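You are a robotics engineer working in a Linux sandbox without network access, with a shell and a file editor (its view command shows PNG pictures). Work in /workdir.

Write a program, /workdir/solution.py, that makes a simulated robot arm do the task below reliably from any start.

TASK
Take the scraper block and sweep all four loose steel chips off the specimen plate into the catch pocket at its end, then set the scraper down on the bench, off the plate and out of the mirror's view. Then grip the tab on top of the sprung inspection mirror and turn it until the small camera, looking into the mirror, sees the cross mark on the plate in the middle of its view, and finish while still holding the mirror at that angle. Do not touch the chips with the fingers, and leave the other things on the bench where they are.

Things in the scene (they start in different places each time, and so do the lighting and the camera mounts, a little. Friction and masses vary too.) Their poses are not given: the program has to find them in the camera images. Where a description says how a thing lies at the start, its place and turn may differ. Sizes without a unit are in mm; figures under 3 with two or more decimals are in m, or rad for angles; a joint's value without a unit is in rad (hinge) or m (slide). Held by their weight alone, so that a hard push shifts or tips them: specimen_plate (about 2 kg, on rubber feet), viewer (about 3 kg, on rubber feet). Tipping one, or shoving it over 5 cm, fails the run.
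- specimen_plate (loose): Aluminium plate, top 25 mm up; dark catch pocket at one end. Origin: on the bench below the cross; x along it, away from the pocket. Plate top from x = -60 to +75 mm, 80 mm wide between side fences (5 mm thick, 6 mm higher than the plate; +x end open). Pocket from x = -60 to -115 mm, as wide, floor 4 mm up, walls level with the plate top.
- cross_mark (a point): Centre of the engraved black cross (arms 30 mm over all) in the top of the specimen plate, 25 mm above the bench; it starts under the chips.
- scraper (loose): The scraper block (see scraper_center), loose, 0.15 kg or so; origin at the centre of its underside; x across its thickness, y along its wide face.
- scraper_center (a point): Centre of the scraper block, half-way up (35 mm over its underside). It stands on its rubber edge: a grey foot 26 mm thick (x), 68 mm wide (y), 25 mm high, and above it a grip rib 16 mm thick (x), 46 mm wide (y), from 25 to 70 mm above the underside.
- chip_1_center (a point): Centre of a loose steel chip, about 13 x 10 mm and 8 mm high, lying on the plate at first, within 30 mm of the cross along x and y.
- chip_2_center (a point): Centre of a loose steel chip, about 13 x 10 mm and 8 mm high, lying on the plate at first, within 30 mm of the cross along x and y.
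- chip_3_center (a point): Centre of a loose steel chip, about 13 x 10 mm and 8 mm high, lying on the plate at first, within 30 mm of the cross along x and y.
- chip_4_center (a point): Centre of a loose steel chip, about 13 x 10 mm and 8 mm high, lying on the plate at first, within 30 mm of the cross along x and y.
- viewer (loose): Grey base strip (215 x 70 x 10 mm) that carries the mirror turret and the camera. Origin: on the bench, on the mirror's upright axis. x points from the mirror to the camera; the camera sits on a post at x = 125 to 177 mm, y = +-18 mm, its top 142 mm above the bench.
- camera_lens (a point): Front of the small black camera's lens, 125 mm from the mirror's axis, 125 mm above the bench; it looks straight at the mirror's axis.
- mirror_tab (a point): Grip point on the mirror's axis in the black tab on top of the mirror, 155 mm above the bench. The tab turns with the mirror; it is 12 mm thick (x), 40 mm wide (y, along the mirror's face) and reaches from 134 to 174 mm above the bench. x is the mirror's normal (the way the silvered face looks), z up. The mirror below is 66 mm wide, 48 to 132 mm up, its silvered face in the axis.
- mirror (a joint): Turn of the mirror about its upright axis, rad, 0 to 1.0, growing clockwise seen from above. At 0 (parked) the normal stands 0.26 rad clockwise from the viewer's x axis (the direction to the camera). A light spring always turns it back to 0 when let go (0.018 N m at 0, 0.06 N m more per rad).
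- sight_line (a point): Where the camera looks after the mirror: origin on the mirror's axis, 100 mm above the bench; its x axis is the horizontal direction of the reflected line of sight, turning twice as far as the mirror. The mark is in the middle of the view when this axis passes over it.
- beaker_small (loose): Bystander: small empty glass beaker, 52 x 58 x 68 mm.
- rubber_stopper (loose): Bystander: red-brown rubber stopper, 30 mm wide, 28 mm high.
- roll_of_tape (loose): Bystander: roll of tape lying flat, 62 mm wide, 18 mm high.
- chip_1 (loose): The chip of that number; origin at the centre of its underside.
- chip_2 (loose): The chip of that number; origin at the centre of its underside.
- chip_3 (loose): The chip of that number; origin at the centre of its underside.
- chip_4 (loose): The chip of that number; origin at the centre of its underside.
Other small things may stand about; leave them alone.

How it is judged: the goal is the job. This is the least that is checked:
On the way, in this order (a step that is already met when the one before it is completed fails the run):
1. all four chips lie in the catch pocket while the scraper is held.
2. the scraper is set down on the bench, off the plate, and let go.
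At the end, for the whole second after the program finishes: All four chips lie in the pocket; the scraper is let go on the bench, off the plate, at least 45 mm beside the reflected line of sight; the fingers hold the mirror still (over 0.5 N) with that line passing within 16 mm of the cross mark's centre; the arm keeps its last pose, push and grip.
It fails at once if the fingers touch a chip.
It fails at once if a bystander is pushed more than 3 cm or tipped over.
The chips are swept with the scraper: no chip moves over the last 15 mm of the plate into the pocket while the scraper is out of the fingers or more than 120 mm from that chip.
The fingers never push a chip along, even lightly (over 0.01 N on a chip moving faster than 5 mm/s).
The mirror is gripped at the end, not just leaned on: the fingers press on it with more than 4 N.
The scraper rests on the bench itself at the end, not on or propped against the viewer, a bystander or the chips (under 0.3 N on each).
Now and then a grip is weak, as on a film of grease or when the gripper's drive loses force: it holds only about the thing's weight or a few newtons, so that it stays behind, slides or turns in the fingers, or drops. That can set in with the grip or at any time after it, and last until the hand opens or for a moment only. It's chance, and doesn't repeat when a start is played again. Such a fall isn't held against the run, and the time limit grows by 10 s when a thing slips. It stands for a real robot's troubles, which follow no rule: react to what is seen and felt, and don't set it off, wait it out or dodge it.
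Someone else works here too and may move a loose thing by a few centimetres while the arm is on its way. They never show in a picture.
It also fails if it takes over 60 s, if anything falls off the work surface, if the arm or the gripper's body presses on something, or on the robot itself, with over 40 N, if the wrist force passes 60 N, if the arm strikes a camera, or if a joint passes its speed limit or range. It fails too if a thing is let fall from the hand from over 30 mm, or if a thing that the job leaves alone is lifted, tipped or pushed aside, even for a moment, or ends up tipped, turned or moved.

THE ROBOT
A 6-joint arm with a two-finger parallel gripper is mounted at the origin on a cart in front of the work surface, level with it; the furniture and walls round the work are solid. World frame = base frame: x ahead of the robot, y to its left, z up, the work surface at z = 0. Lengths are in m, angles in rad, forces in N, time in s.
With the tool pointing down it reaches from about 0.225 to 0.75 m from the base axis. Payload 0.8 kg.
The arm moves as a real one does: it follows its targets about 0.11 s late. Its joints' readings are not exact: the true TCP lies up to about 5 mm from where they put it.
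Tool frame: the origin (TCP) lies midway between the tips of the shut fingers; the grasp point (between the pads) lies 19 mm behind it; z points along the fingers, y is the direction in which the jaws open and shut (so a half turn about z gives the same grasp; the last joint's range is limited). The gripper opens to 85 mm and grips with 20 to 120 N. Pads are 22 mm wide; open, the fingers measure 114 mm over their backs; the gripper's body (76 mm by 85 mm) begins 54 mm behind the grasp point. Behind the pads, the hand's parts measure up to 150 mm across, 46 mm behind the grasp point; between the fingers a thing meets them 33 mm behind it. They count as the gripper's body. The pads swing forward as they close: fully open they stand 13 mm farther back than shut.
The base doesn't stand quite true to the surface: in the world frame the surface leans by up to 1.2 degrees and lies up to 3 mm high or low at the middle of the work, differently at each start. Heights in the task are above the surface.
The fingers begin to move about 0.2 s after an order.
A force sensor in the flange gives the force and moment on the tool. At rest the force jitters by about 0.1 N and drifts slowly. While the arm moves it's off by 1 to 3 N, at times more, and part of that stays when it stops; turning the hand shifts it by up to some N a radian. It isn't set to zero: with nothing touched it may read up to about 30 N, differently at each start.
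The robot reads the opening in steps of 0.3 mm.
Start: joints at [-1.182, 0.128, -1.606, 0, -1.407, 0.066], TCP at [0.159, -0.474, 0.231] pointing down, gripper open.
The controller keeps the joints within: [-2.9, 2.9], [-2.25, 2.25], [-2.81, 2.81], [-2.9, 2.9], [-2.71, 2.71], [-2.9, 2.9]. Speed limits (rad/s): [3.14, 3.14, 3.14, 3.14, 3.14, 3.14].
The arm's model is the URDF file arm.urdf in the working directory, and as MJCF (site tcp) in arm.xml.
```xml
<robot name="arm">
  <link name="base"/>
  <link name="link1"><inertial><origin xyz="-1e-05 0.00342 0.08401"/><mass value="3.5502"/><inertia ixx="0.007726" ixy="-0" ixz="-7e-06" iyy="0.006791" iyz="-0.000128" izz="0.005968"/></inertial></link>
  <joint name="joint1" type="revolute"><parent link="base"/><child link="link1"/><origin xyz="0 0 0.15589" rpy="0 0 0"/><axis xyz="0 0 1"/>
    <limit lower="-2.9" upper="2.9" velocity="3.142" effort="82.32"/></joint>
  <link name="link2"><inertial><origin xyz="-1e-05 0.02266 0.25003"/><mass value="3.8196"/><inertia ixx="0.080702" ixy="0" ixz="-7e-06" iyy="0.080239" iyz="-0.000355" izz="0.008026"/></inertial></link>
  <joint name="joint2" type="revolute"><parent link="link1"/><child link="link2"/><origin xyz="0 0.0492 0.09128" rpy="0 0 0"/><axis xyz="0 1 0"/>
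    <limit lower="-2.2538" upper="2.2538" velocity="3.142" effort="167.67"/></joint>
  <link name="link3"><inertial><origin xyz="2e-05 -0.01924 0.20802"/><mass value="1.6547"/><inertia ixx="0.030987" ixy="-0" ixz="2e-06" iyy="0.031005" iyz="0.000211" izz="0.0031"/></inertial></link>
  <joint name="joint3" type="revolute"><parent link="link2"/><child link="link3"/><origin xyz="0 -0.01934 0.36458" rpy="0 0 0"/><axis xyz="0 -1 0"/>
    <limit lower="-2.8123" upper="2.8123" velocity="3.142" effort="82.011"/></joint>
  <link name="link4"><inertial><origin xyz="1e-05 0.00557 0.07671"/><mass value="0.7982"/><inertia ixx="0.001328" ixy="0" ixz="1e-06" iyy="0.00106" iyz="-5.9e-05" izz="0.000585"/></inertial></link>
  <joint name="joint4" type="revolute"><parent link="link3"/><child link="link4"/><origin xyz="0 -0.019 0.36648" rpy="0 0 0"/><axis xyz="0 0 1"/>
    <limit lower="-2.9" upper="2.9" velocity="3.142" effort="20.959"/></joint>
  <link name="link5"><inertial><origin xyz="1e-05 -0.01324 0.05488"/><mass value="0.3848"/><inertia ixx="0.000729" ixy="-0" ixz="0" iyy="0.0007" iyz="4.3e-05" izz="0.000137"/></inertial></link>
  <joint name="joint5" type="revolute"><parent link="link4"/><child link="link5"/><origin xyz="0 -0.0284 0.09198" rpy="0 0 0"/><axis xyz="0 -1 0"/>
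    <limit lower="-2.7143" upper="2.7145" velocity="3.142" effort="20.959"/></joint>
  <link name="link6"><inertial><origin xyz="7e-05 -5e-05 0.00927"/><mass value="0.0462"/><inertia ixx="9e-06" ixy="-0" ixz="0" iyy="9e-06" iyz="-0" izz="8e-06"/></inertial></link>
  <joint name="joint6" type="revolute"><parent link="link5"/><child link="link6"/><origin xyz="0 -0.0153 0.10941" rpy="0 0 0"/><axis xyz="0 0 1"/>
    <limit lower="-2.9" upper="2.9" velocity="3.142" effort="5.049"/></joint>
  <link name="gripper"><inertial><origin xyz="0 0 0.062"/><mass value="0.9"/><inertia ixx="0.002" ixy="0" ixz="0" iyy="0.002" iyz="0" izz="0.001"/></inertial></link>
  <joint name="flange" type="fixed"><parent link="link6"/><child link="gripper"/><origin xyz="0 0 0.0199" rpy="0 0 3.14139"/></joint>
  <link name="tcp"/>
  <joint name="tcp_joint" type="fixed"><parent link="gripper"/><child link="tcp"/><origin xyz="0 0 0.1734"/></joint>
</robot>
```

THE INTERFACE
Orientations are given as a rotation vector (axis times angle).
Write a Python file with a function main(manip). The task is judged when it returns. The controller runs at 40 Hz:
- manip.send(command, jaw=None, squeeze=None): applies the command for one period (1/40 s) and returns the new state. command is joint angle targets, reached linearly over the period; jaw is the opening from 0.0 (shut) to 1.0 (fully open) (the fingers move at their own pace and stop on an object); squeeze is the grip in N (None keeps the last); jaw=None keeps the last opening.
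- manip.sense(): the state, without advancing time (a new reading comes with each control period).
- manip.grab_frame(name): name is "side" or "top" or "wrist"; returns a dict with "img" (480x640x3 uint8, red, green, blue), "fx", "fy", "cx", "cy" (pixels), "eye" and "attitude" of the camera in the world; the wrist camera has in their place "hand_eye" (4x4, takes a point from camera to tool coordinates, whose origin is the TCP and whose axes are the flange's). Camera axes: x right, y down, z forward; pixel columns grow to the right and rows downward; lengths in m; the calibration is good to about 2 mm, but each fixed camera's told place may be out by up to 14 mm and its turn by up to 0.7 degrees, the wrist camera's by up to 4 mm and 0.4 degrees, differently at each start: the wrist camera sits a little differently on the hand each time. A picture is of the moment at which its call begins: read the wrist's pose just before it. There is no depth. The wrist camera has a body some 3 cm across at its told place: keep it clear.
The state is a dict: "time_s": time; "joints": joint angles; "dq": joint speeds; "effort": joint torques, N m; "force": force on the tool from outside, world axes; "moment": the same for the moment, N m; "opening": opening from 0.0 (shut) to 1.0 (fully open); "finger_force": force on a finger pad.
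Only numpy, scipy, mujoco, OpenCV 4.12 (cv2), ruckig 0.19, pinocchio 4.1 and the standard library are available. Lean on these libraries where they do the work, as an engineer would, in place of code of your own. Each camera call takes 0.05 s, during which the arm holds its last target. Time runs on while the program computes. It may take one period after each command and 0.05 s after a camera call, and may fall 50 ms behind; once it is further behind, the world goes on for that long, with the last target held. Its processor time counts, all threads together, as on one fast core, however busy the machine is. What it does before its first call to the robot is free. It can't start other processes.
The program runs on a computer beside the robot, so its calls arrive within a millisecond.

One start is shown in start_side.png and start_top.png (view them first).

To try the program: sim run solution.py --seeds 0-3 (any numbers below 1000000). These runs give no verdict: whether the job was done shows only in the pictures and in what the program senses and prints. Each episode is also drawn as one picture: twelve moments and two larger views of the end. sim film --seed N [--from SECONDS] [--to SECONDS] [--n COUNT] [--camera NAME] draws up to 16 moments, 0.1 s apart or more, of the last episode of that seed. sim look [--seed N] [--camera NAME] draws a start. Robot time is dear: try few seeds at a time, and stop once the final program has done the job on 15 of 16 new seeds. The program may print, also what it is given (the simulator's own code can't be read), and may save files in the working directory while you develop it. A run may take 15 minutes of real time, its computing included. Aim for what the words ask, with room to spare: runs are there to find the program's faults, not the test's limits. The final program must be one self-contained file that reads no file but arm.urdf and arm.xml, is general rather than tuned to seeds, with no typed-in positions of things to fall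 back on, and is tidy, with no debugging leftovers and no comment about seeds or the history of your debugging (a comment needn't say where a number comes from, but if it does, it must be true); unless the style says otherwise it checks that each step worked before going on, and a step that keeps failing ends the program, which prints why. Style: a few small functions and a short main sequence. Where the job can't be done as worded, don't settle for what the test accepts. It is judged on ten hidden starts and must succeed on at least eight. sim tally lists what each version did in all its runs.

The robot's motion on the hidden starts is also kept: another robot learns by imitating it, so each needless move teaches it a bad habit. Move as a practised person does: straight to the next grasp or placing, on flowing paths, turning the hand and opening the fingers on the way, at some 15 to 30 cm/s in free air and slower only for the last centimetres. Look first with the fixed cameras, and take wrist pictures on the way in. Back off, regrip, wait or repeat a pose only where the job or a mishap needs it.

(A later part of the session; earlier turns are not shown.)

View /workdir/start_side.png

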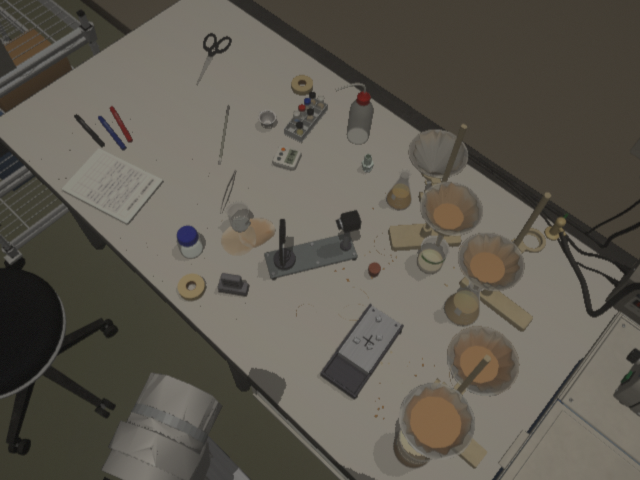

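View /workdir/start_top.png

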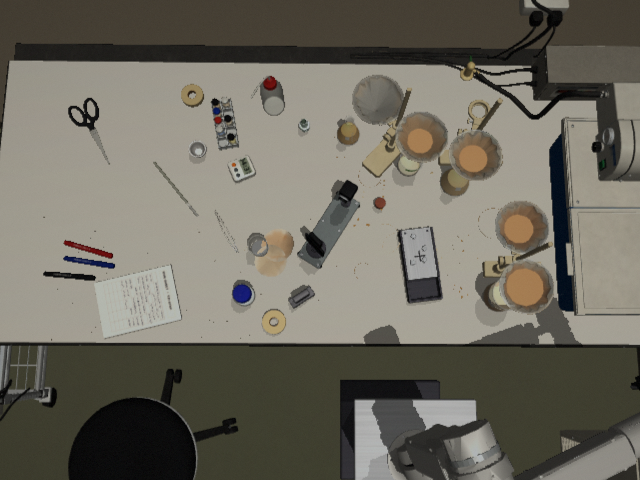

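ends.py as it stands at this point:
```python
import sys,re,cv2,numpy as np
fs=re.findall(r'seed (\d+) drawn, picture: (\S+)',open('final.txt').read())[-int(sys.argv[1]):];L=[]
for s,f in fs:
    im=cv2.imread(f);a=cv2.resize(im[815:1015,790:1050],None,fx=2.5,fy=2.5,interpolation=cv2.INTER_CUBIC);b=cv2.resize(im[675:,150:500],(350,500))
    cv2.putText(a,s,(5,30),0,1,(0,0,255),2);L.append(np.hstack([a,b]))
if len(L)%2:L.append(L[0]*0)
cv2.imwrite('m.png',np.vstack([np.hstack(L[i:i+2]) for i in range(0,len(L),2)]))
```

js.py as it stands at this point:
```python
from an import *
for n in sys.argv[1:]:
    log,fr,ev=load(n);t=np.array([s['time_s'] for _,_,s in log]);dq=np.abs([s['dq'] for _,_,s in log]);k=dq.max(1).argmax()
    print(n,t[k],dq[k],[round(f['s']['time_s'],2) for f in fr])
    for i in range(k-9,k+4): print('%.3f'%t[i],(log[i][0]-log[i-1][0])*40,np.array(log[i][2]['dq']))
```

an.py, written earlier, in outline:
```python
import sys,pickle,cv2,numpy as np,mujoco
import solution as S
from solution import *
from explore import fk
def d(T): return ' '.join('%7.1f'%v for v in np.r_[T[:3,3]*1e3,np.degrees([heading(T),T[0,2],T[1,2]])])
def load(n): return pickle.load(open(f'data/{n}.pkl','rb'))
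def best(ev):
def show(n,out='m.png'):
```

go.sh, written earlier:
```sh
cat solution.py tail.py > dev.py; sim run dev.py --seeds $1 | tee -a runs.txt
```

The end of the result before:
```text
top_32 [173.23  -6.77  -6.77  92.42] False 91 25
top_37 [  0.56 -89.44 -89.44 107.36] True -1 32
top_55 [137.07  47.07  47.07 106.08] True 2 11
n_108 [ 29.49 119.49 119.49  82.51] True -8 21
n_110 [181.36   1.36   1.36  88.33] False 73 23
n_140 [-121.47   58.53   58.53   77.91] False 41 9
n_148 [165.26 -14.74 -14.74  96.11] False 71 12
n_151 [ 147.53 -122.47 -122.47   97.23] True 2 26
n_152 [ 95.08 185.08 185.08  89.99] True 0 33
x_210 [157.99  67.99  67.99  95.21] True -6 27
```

```bash
cd /workdir && sh go.sh 210,152,108 | grep -v drawn; python3 sheet.py 3
```

View /workdir/m.png

```text
seed 210: ran (27.01 s, 0.21 s of it while the program computed)
  peaks (forces smoothed over 0.04 s; joint_speed as a share of its limit): {'wrist_N': 13.36, 'joint_speed': 0.51}; upsets: ['scraper was moved 23 mm at 4.0 s']
  printed:
    13.5 s: the grip gave way.
    Done: the plate is clear, the scraper is put away and the mirror is held on the cross.
    REC r217910886 t=25.6
seed 152: ran (19.25 s, 0.3 s of it while the program computed)
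  peaks (forces smoothed over 0.04 s; joint_speed as a share of its limit): {'wrist_N': 10.18, 'joint_speed': 0.36}; upsets: ['scraper was moved 19 mm at 3.5 s']
  printed:
    Done: the plate is clear, the scraper is put away and the mirror is held on the cross.
    REC r217879291 t=17.8
seed 108: ran (19.55 s, 0.42 s of it while the program computed)
  peaks (forces smoothed over 0.04 s; joint_speed as a share of its limit): {'wrist_N': 7.81, 'joint_speed': 0.51}; upsets: ['scraper was moved 27 mm at 3.7 s']
  printed:
    Done: the plate is clear, the scraper is put away and the mirror is held on the cross.
    REC r217876999 t=18.1
3 run
```

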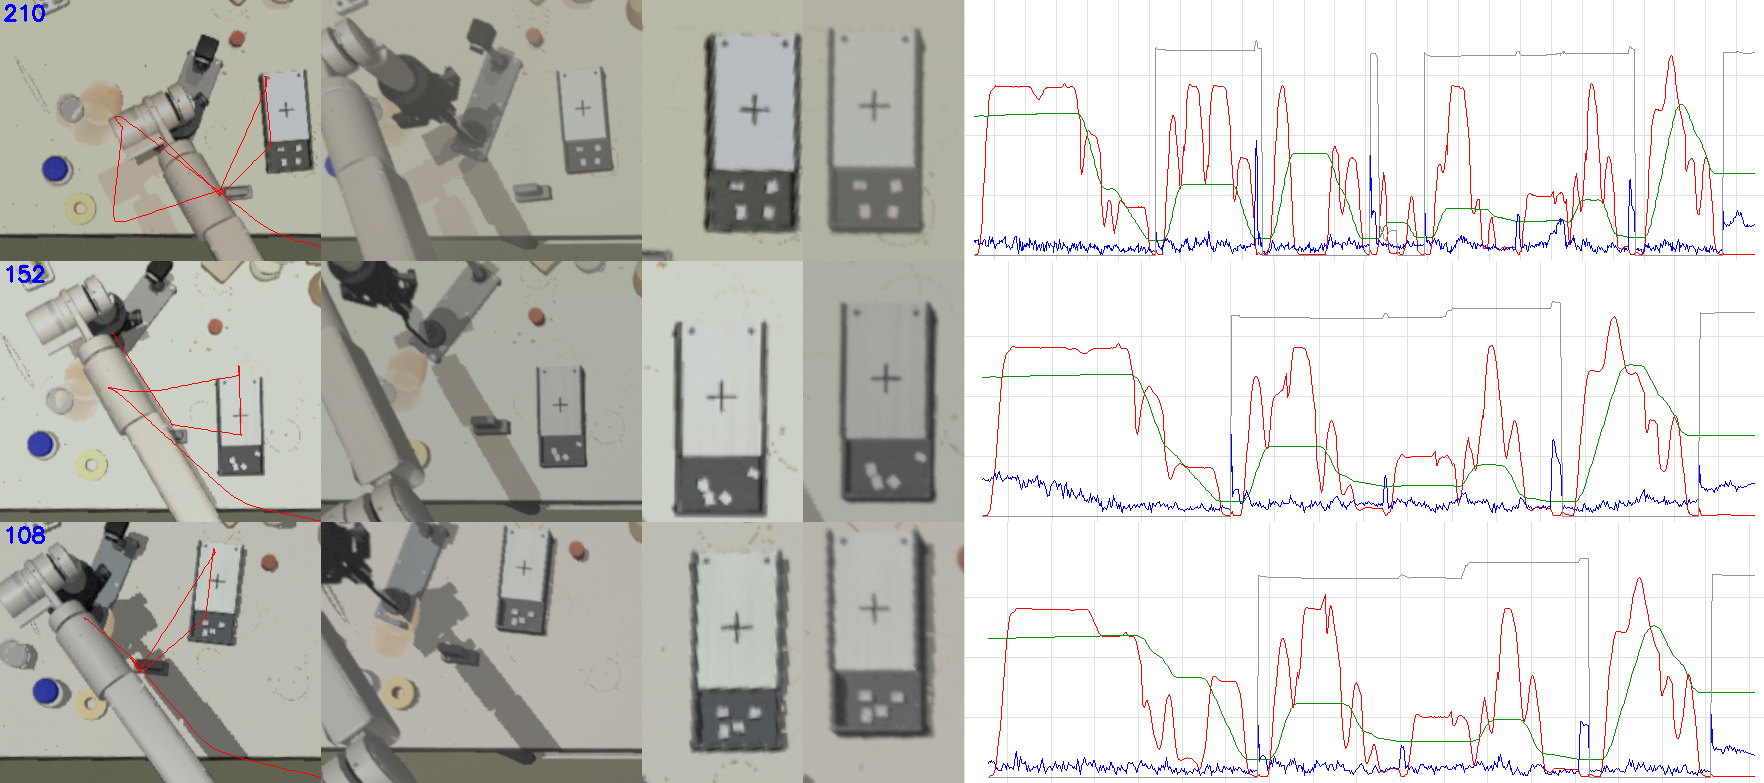

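```bash
cd /workdir && sed -n 1,58p solution.py; sed -n '/^class Scene/,/^# -* the arm/p' solution.py; md5sum solution.py > final.md5; : > final.txt; sim run solution.py --seeds 220-225 | tee -a final.txt | grep -v drawn; python3 ends.py 6
```

View /workdir/m.png

```text
"""Sweep the chips into the pocket, put the scraper away, and aim the mirror at the cross.

Things are found by matching box models to picture edges: roughly with the fixed cameras, then
closely with the wrist camera on the way in. The hand points down, or leans back to sweep, so its
pose is (x, y, z, yaw, lean); its moves are straight strokes that overlap to make flowing paths.
"""
import itertools
import math
from collections import deque
from functools import partial

import cv2
import mujoco
import numpy as np
import ruckig
from scipy.spatial.transform import Rotation

cv2.setNumThreads(1)

MM = 0.001
PERIOD = 1 / 40
TRIES = 5

FAST, NEAR, SWEEP, TOUCH = 0.28, 0.16, 0.10, 0.012  # speeds, m/s
TURN_RADIUS = 0.17          # m of stroke that a radian of turn counts for
JOINT_SPEED = 2.5           # rad/s, well under the limit
JAW_WIDTH = 85 * MM
JAW_READY, JAW_WIDE = 0.55, 0.85    # opening on the way to a grasp, and for the rib taken by its ends
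SQUEEZE = 50.0              # N
# Boxes (tool frame) that the knuckles, the gripper's body and, generously, the wrist camera pass through going down.
HAND_BOXES = np.array([(-20, 20, -71, 71, -400, -36), (-38, 38, -43, 43, -400, -73),
                       (56, 112, -49, 7, -400, -125)]) * MM
WEAK = 19.0                 # N on a pad below which a grip is not to be trusted
TOUCHING = 1.0              # N on a pad below which nothing is held

CRUISE_Z = 0.235            # fingertips clear of everything on the viewer
HOVER_Z = 0.11              # fingertips above the underside of the standing scraper, clear of its rib
TURN_Z = 0.17               # fingertips above the bench, high enough to turn the hand beside the mirror
RIB_GRIP_Z = 33 * MM        # fingertips above the scraper's underside
TAB_GRIP_Z = 142 * MM       # fingertips above the bench
LOW_LIFT, HIGH_LIFT = 48 * MM, 90 * MM  # carried scraper above the bench: over the plate, or over the beaker too
PLATE_TOP = 25 * MM
SKIM = 0.8 * MM             # sweeping scraper above the plate
LEAN = 0.3                  # rad; keeps the wrist back from tall things beyond the plate
# The scraper's front edge along the plate. Chips can lie close to the open end, so it lands on the last 4 mm.
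SWEEP_FROM, SWEEP_TO = 71.5 * MM, -66 * MM
PARKED = 0.26               # rad from the viewer's x axis to the parked mirror's normal
PAD_TWIST = 0.003           # rad by which the spring holds the tab back in the pads
AIM_LIMIT = 6 * MM          # measured miss of the line of sight that is left uncorrected
MIRROR_ROOM = 0.135         # kept between the hand's axis and the mirror's when passing low


class Failure(Exception):
    """The job cannot go on."""


class Mishap(Exception):
    """A step went wrong in a way that another try may put right."""
class Scene:
    """Where things are: first as the fixed cameras show them, then as the wrist camera corrects them."""

    CELL, HALF, CENTRE = 3 * MM, (110, 200), (0.45, 0.0)    # map of the bench within the arm's reach

    def __init__(self, top, side):
        self.top, self.oblique = (View(shot, moved([*shot["eye"], *shot["attitude"]])) for shot in (top, side))
        axes = [c + self.CELL * np.arange(-h, h + 1) for c, h in zip(self.CENTRE, self.HALF)]
        self.places = np.stack(np.meshgrid(*axes, indexing="ij"), -1)
        self.map = self.top.plan(top["img"], frame(*self.CENTRE, 0, 0), self.CELL, self.HALF)
        rows = np.median(self.map.sum(2), axis=1)
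        self.edge = axes[0][np.argmax(rows[4:] - rows[:-4]) + 2]
        self.plate = self.find("plate", PLATE, self.candidates(PLATE, 2 * np.pi, 72, 4 * MM, 3))
        ends = self.candidates(VIEWER, 2 * np.pi, 72, 4 * MM, 3)
        ends += [pose @ frame(2 * VIEWER.middle[0], 0, 0, np.pi) for pose in ends]
        self.viewer = self.find("viewer", VIEWER, ends)
        self.scraper = self.find("scraper", SCRAPER, [
            pose for pose in self.candidates(SCRAPER, np.pi, 18, 3 * MM, 20)
            if min(PLATE.distance(self.plate, pose[:2, 3]), VIEWER.distance(self.viewer, pose[:2, 3])) > 15 * MM])
        self.room = self.free_room()
        self.aligned = False    # whether the wrist camera has seen the plate
        self.skimmed = False    # whether the scraper has been along the whole plate
        self.blocked = None     # a yaw at which the hand met something on its way down to the scraper
        plate, match = self.from_side(PLATE, self.plate)
        if match > 0.8:
            self.shift((plate - self.plate)[:2, 3] / 2)     # either camera may be out, so split the difference

    def candidates(self, model, circle, steps, cell, count):
        under_camera = frame(self.edge + 0.22, self.top.eye[1], 0, 0)
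        poses = search(model, self.top, under_camera, 0.42, np.arange(steps) * circle / steps, cell, count)
        return [pose for pose in poses if pose[0, 3] > self.edge and np.linalg.norm(pose[:2, 3]) < 0.76]

    def find(self, name, model, guesses):
        """The guess that fits the top picture best; the side picture has a say between close rivals."""
        fits = [fit(model, self.top, guess, FLAT, (4, 3)) for guess in guesses]
        best = max((match for _, match in fits), default=0)
        if best < 0.55:
            raise Failure(f"the top camera does not show the {name}")
        rivals = [(pose, match) for pose, match in fits if match > best - 0.25]
        return max(rivals, key=lambda rival: rival[1] + self.from_side(model, rival[0])[1])[0]

    def from_side(self, model, pose):
        return best_fit(model, self.oblique, search(model, self.oblique, pose, 0.05, [0], 3 * MM, 2), FLAT, (4, 3))

    def shift(self, offset):
        self.places, self.edge = self.places + offset, self.edge + offset[0]
        self.plate, self.viewer, self.scraper = frame(*offset, 0, 0) @ [self.plate, self.viewer, self.scraper]

    def free_room(self):
        """Distance from each place on the map to the nearest outline bigger than a speck, the scraper's aside."""
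        smooth = cv2.GaussianBlur(np.log(self.map + np.float32(30)), (0, 0), 1.2)
        steep = np.hypot(*np.gradient(smooth, axis=(0, 1))).max(2) > 0.018
        steep &= SCRAPER.distance(self.scraper, self.places) > 15 * MM
        _, labels, stats, _ = cv2.connectedComponentsWithStats(steep.astype(np.uint8))
        busy = steep & (stats[labels, cv2.CC_STAT_AREA] > 45)
        return cv2.distanceTransform((~busy).astype(np.uint8), cv2.DIST_L2, 5) * self.CELL

    def place_scraper(self, view):
        """Find the scraper in a wrist picture. Until the plate has been seen, it also gives the bench's height,
        and a viewer that shows beside it tells how far the map is out."""
        pose = locate(SCRAPER, view, self.scraper, 0.07, 0.6)
        if pose is None:
            return None
        if not self.aligned and pose[2, 3] < PLATE_TOP / 2:
            self.plate[2, 3] = self.viewer[2, 3] = pose[2, 3] + 2 * MM
            close = VIEWER.distance(self.viewer, pose[:2, 3]) < 0.085
            if close and (viewer := locate(VIEWER, view, self.viewer, 16 * MM, 0, FLAT)) is not None:
                self.shift((viewer - self.viewer)[:2, 3])
        self.scraper = pose
        return pose

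    def place_plate(self, pose):
        """Take the wrist camera's pose of the plate; the first one also shows how far the map is out."""
        if not self.aligned:
            self.shift((pose - self.plate)[:2, 3])
        self.plate, self.aligned = pose, True

    @property
    def cross(self):
        return apply(self.plate, [0, 0, PLATE_TOP])

    @property
    def side(self):
        """Which side of the plate the viewer is on: the sign of its y there."""
        return np.sign(apply(np.linalg.inv(self.plate), self.viewer[:3, 3])[1])

    def bench(self, place):
        """The bench's height at a place, from the plate's pose."""
        return self.plate[2, 3] - (place - self.plate[:2, 3]) @ self.plate[:2, 2]

    def hand_room(self, yaw):
        """The gap between the hand, lowered on the scraper at a yaw, and the mirror or the viewer's camera."""
        tall = np.vstack([apply(frame(0, 0, 0, -PARKED), MIRROR.points), VIEWER.points[VIEWER.points[:, 2] > 0.1]])
        hand = hand_frame(*apply(self.scraper, [0, 0, RIB_GRIP_Z]), yaw)
        local = apply(np.linalg.inv(hand) @ self.viewer, tall)[:, None]
        outside = np.maximum(HAND_BOXES[:, 0::2] - local, local - HAND_BOXES[:, 1::2])
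        return (np.linalg.norm(np.maximum(outside, 0), axis=2) + np.minimum(outside.max(2), 0)).min()

    def detour(self, start, end):
        """The corner of the shortest two-leg way that keeps clear of the mirror and of the viewer's camera."""
        vias = np.vstack([end, self.places[::4, ::4].reshape(-1, 2)])
        cost = np.linalg.norm(vias - start, axis=1) + 1.01 * np.linalg.norm(vias - end, axis=1)
        for post, leg in itertools.product(apply(self.viewer, [[0, 0, 0], [0.15, 0, 0]])[:, :2], (start, end)):
            room = min(MIRROR_ROOM, np.linalg.norm(leg - post))
            cost += 20 * np.maximum(room - segment_distance(post, leg, vias), 0)
        return vias[cost.argmin()]

    def clear(self, start, end):
        """Whether the map shows nothing but the plate and the viewer beside a straight way."""
        busy = self.places[self.room == 0]
        busy = busy[np.minimum(PLATE.distance(self.plate, busy), VIEWER.distance(self.viewer, busy)) > 0.035]
        return not (segment_distance(busy, start, end) < 0.06).any()

    def open_bench(self, places):
        """Which places are in the near part of the bench, well clear of its edge, the plate and the viewer."""
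        return ((PLATE.distance(self.plate, places) > 0.06) & (VIEWER.distance(self.viewer, places) > 0.07)
                & (np.linalg.norm(places - self.viewer[:2, 3], axis=-1) > MIRROR_ROOM + 0.025)
                & ((places - self.plate[:2, 3]) @ self.plate[:2, 1] * self.side > 0)
                & (places[..., 0] > self.edge + 0.05) & (np.linalg.norm(places, axis=-1) < 0.62))

    def off_sight(self, places):
        """Distance from the line along which the mirror is to look."""
        return segment_distance(places, self.viewer[:2, 3], self.cross[:2])

    def free_place(self, start, for_good):
        """A roomy place near the start; if it is for good, on the way to the mirror but out of its view."""
        places, room = self.places[::2, ::2].reshape(-1, 2), self.room[::2, ::2].ravel()
        allowed = self.open_bench(places)
        cost = np.linalg.norm(places - start, axis=1) + 12 * np.maximum((0.075 if for_good else 0.05) - room, 0)
        if for_good:
            allowed &= self.off_sight(places) > 0.10
            cost += np.linalg.norm(places - self.viewer[:2, 3], axis=1)
        if not allowed.any():
            raise Failure("there is no free place for the scraper")
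        return places[np.where(allowed, cost, np.inf).argmin()]

    def avoid(self, place):
        self.room = np.minimum(self.room, np.linalg.norm(self.places - place, axis=2))


# ---------------------------------------------------------------- the arm
seed 220: ran (19.32 s, 0.25 s of it while the program computed)
  peaks (forces smoothed over 0.04 s; joint_speed as a share of its limit): {'wrist_N': 11.5, 'joint_speed': 0.51}
  printed:
    Done: the plate is clear, the scraper is put away and the mirror is held on the cross.
seed 221: ran (18.62 s, 0.44 s of it while the program computed)
  peaks (forces smoothed over 0.04 s; joint_speed as a share of its limit): {'wrist_N': 9.83, 'joint_speed': 0.35}; upsets: ['scraper was moved 17 mm at 3.6 s']
  printed:
    Done: the plate is clear, the scraper is put away and the mirror is held on the cross.
seed 222: ran (18.65 s, 0.33 s of it while the program computed)
  peaks (forces smoothed over 0.04 s; joint_speed as a share of its limit): {'wrist_N': 10.75, 'joint_speed': 0.45}; upsets: ['scraper was moved 31 mm at 4.0 s']
  printed:
    Done: the plate is clear, the scraper is put away and the mirror is held on the cross.
seed 223: ran (19.27 s, 0.52 s of it while the program computed)
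  peaks (forces smoothed over 0.04 s; joint_speed as a share of its limit): {'wrist_N': 10.5, 'joint_speed': 0.74}; upsets: ['scraper was moved 23 mm at 3.8 s']
  printed:
    Done: the plate is clear, the scraper is put away and the mirror is held on the cross.
seed 224: ran (17.48 s, 0.36 s of it while the program computed)
  peaks (forces smoothed over 0.04 s; joint_speed as a share of its limit): {'wrist_N': 9.05, 'joint_speed': 0.56}
  printed:
    Done: the plate is clear, the scraper is put away and the mirror is held on the cross.
seed 225: ran (19.67 s, 0.42 s of it while the program computed)
  peaks (forces smoothed over 0.04 s; joint_speed as a share of its limit): {'wrist_N': 6.83, 'joint_speed': 0.74}; upsets: ['scraper was moved 20 mm at 3.0 s']
  printed:
    Done: the plate is clear, the scraper is put away and the mirror is held on the cross.
6 run
```

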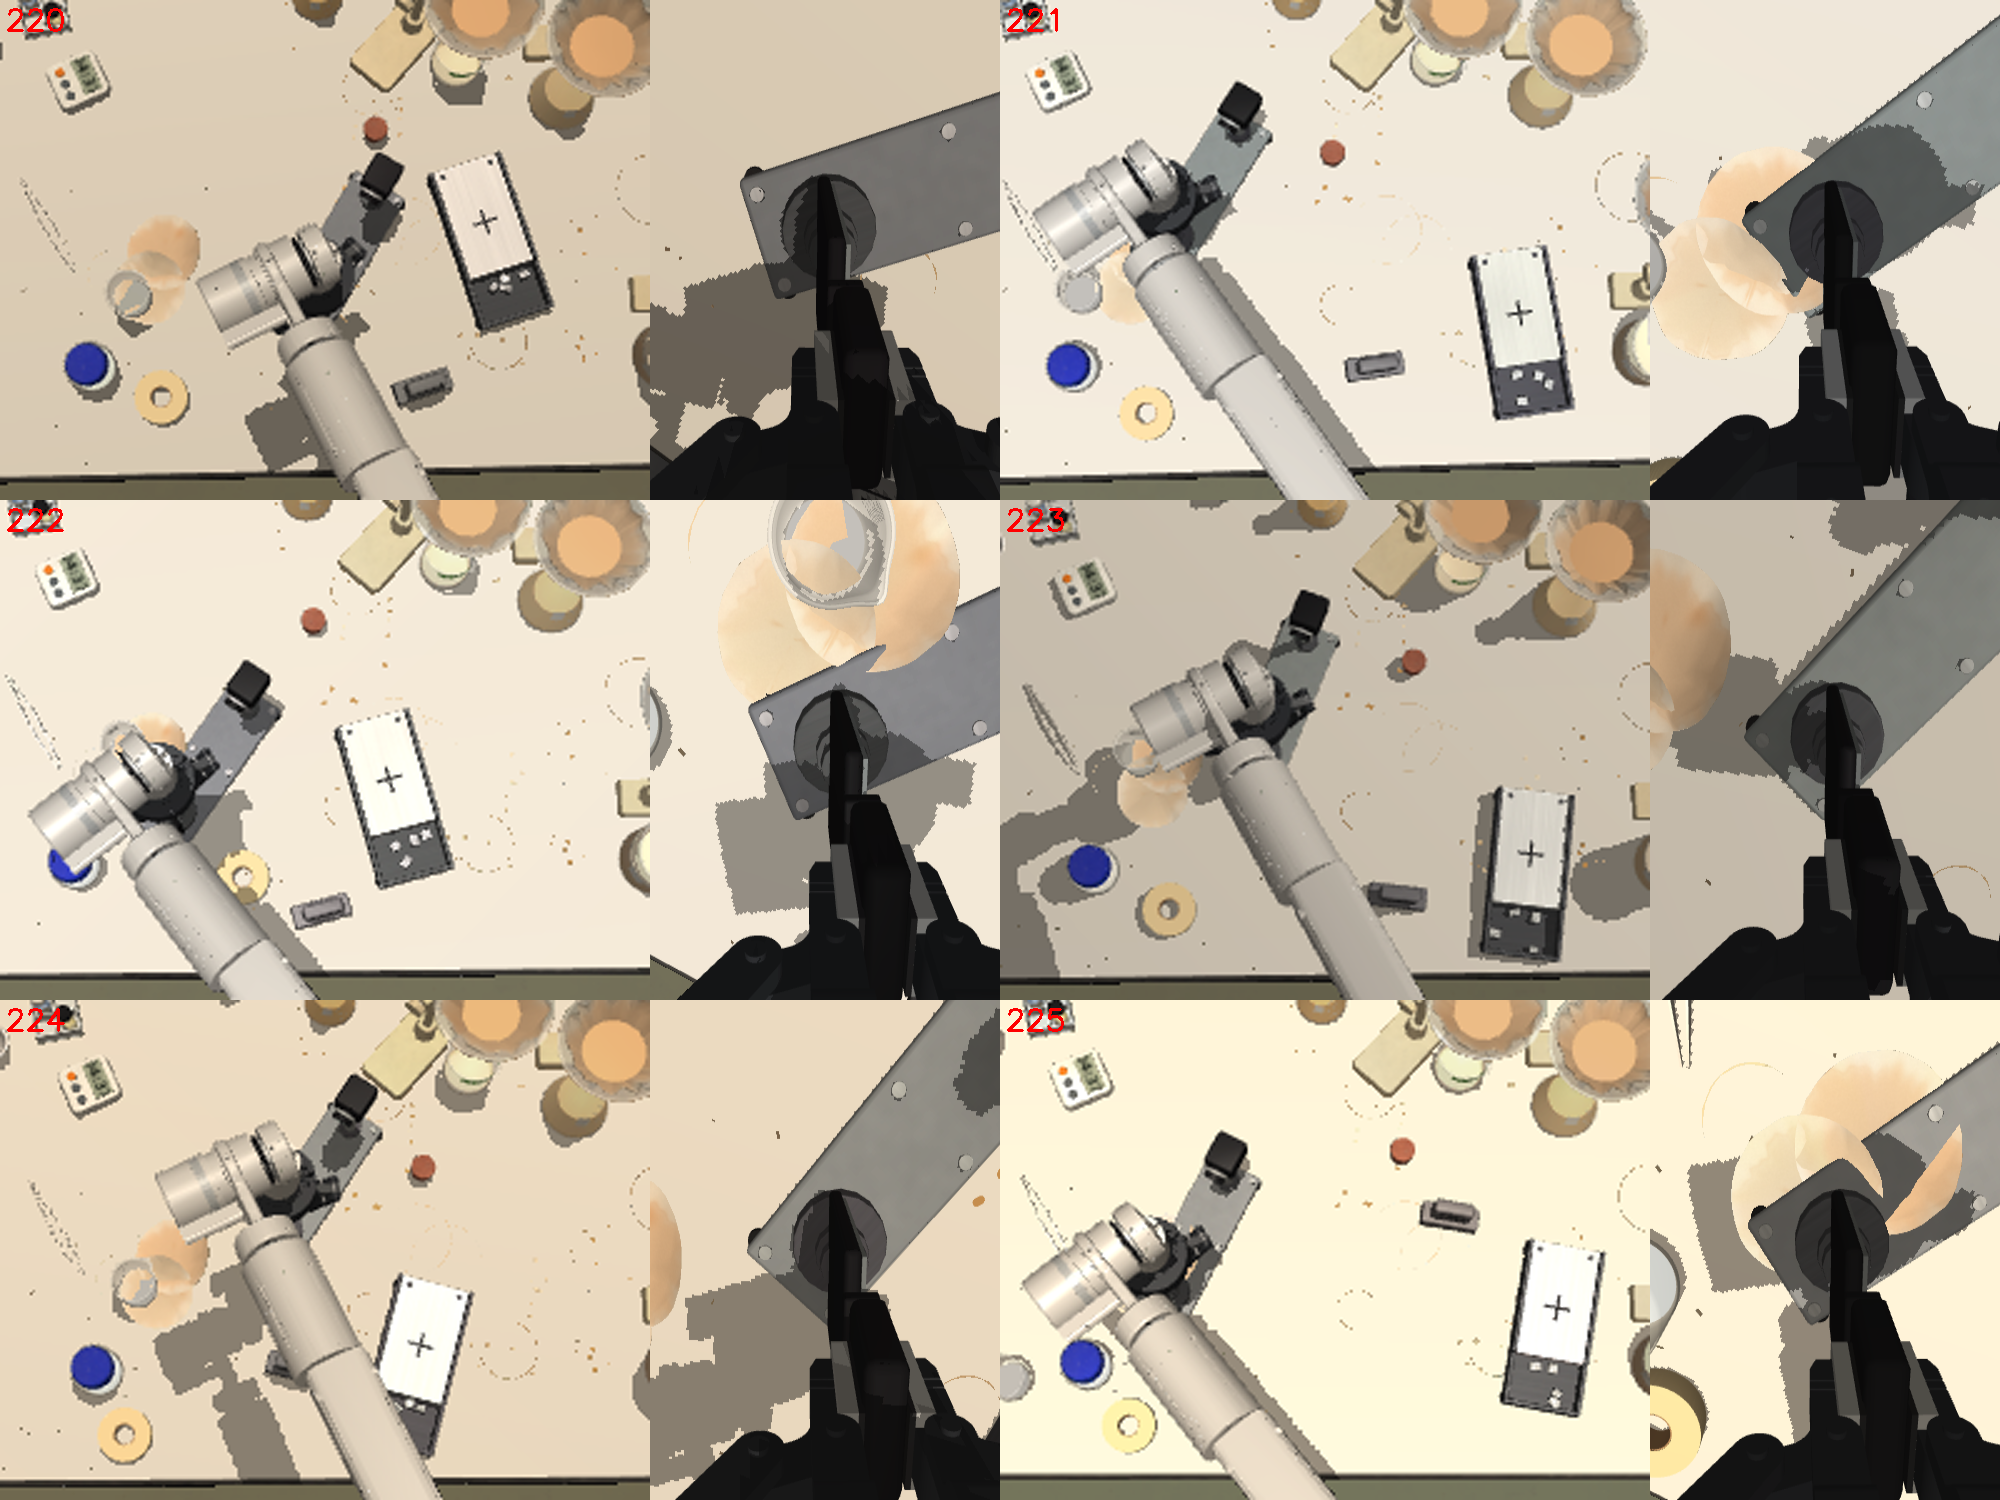

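```bash
cd /workdir && sh go.sh 225 | grep -v drawn; python3 js.py $(grep REC runs.txt | tail -1 | awk '{print $2}'); python3 sheet.py 1; p=$(sim film --seed 224 --from 17 --to 17.1 --n 1 --camera side | awk '{print $2}'); python3 -c "
import cv2,numpy as np
a=cv2.imread('$p');print(a.shape);m=cv2.imread('m.png');a=cv2.resize(a,None,fx=m.shape[1]/a.shape[1],fy=m.shape[1]/a.shape[1]);cv2.imwrite('m.png',np.vstack([m,a]))"
```

View /workdir/m.png

```text
seed 225: ran (19.59 s, 0.24 s of it while the program computed)
  peaks (forces smoothed over 0.04 s; joint_speed as a share of its limit): {'wrist_N': 6.37, 'joint_speed': 0.74}; upsets: ['scraper was moved 20 mm at 2.8 s']
  printed:
    Done: the plate is clear, the scraper is put away and the mirror is held on the cross.
    REC r218062813 t=18.1
1 run
r218062813 6.4917 [0.58 0.09 0.12 0.34 0.57 2.32] [0.0, 0.05, 3.12, 3.77, 5.54, 6.14, 6.64, 6.79, 7.04, 9.42, 10.17, 10.47, 10.84, 11.19, 11.49, 15.74, 16.04, 18.04, 18.14, 18.19, 18.24]
6.267 [-0.55 -0.17 -0.25 -0.02  0.69 -2.5 ] [-0.31 -0.1  -0.16 -0.07  0.37 -1.63]
6.292 [-0.56 -0.16 -0.23  0.05  0.69 -2.5 ] [-0.37 -0.12 -0.18 -0.05  0.48 -1.84]
6.317 [-0.58 -0.15 -0.21  0.12  0.68 -2.5 ] [-0.43 -0.13 -0.2  -0.05  0.57 -2.01]
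6.342 [-0.59 -0.13 -0.19  0.19  0.66 -2.5 ] [-0.48 -0.14 -0.22 -0.02  0.63 -2.14]
6.367 [-0.59 -0.12 -0.16  0.26  0.64 -2.5 ] [-0.52 -0.15 -0.22  0.    0.65 -2.22]
6.392 [-0.57 -0.09 -0.13  0.31  0.58 -2.38] [-0.54 -0.14 -0.21  0.06  0.64 -2.28]
6.417 [-0.58 -0.08 -0.1   0.38  0.56 -2.4 ] [-0.56 -0.14 -0.19  0.14  0.63 -2.3 ]
6.442 [-0.59 -0.06 -0.08  0.44  0.53 -2.42] [-0.57 -0.12 -0.18  0.21  0.61 -2.31]
6.467 [-0.58 -0.04 -0.05  0.5   0.5  -2.41] [-0.58 -0.11 -0.15  0.28  0.59 -2.31]
6.492 [-0.57 -0.02 -0.02  0.54  0.45 -2.35] [-0.58 -0.09 -0.12  0.34  0.57 -2.32]
6.517 [-0.54 -0.    0.    0.56  0.4  -2.25] [-0.58 -0.07 -0.1   0.4   0.54 -2.3 ]
6.542 [-0.51  0.01  0.02  0.56  0.34 -2.09] [-0.58 -0.06 -0.07  0.45  0.51 -2.27]
6.567 [-0.46  0.02  0.04  0.54  0.28 -1.89] [-0.56 -0.03 -0.04  0.48  0.46 -2.2 ]
(450, 1200, 3)
```

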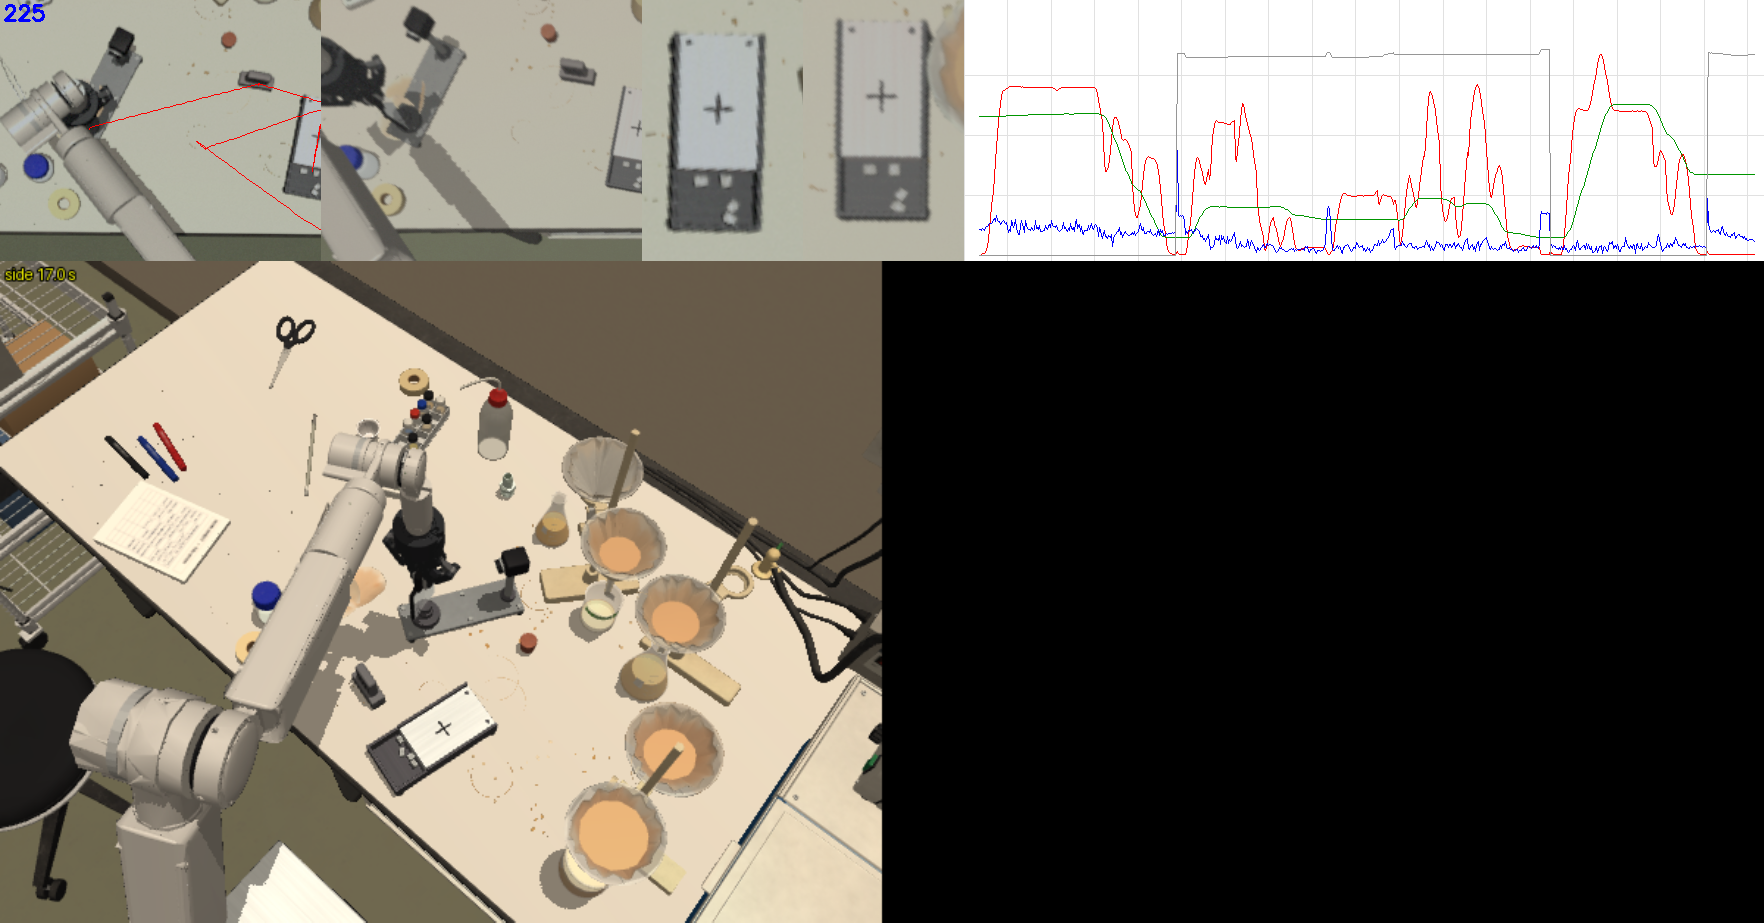

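```bash
cd /workdir && cat > fa.py <<'E'
from an import *
import re
def score(view,plate):
    cell, half = 0.5 * MM, (136, 80)
    level = plate @ frame(0, 0, PLATE_TOP + 4 * MM, 0)
    gx, gy = np.gradient(cv2.GaussianBlur(cv2.log(view.plan(view.grey, level, cell, half)), (0, 0), 1.2))
    steep, sides = 0.75 * np.hypot(gx, gy), []
    for angle in np.arange(12) * np.pi / 6:
        c, s = math.cos(angle), math.sin(angle)
        rim = gx * c + gy * s
        spoke = cv2.line(np.zeros((41, 41), np.uint8), *[(round(20 + r * s), round(20 + r * c)) for r in (8, 19)], 1)
        sides.append(cv2.dilate(rim * (rim > steep), spoke))
    return cv2.blur(np.sort(sides, axis=0)[1], (3, 3)),view.plan(view.shot['img'],level,cell,half)
log,fr,ev=load('r218062813');b=best(ev);pl=[e for e in b if e[0]=='PLATE' and e[3] is not None][1]
shift=np.linalg.inv(pl[3])@pl[2];ims=[]
for k in(7,8,9,10,12,13):
    f=fr[k];p,R=fk(f['s']['joints'])[:2];H=np.eye(4);H[:3,:3]=R;H[:3,3]=p
    v=View(f,H@shift,H,finger_blocks(.016));r,im=score(v,pl[6]);im=(255*(im/220.).clip(0,1)**.7).astype(np.uint8);im2=im.copy();im2[r>.02]=(255,0,0)
    print(k,r.max(),(r>.02).sum());ims.append(cv2.resize(np.vstack([im,im2]),None,fx=1.8,fy=1.8))
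cv2.imwrite('m.png',np.hstack(ims)[...,::-1])
E
python3 fa.py
```

View /workdir/m.png

```text
7 0.09739682 605
8 0.100198604 626
9 0.045977924 117
10 0.02886295 6
12 0.024907148 4
13 0.01703083 0
```

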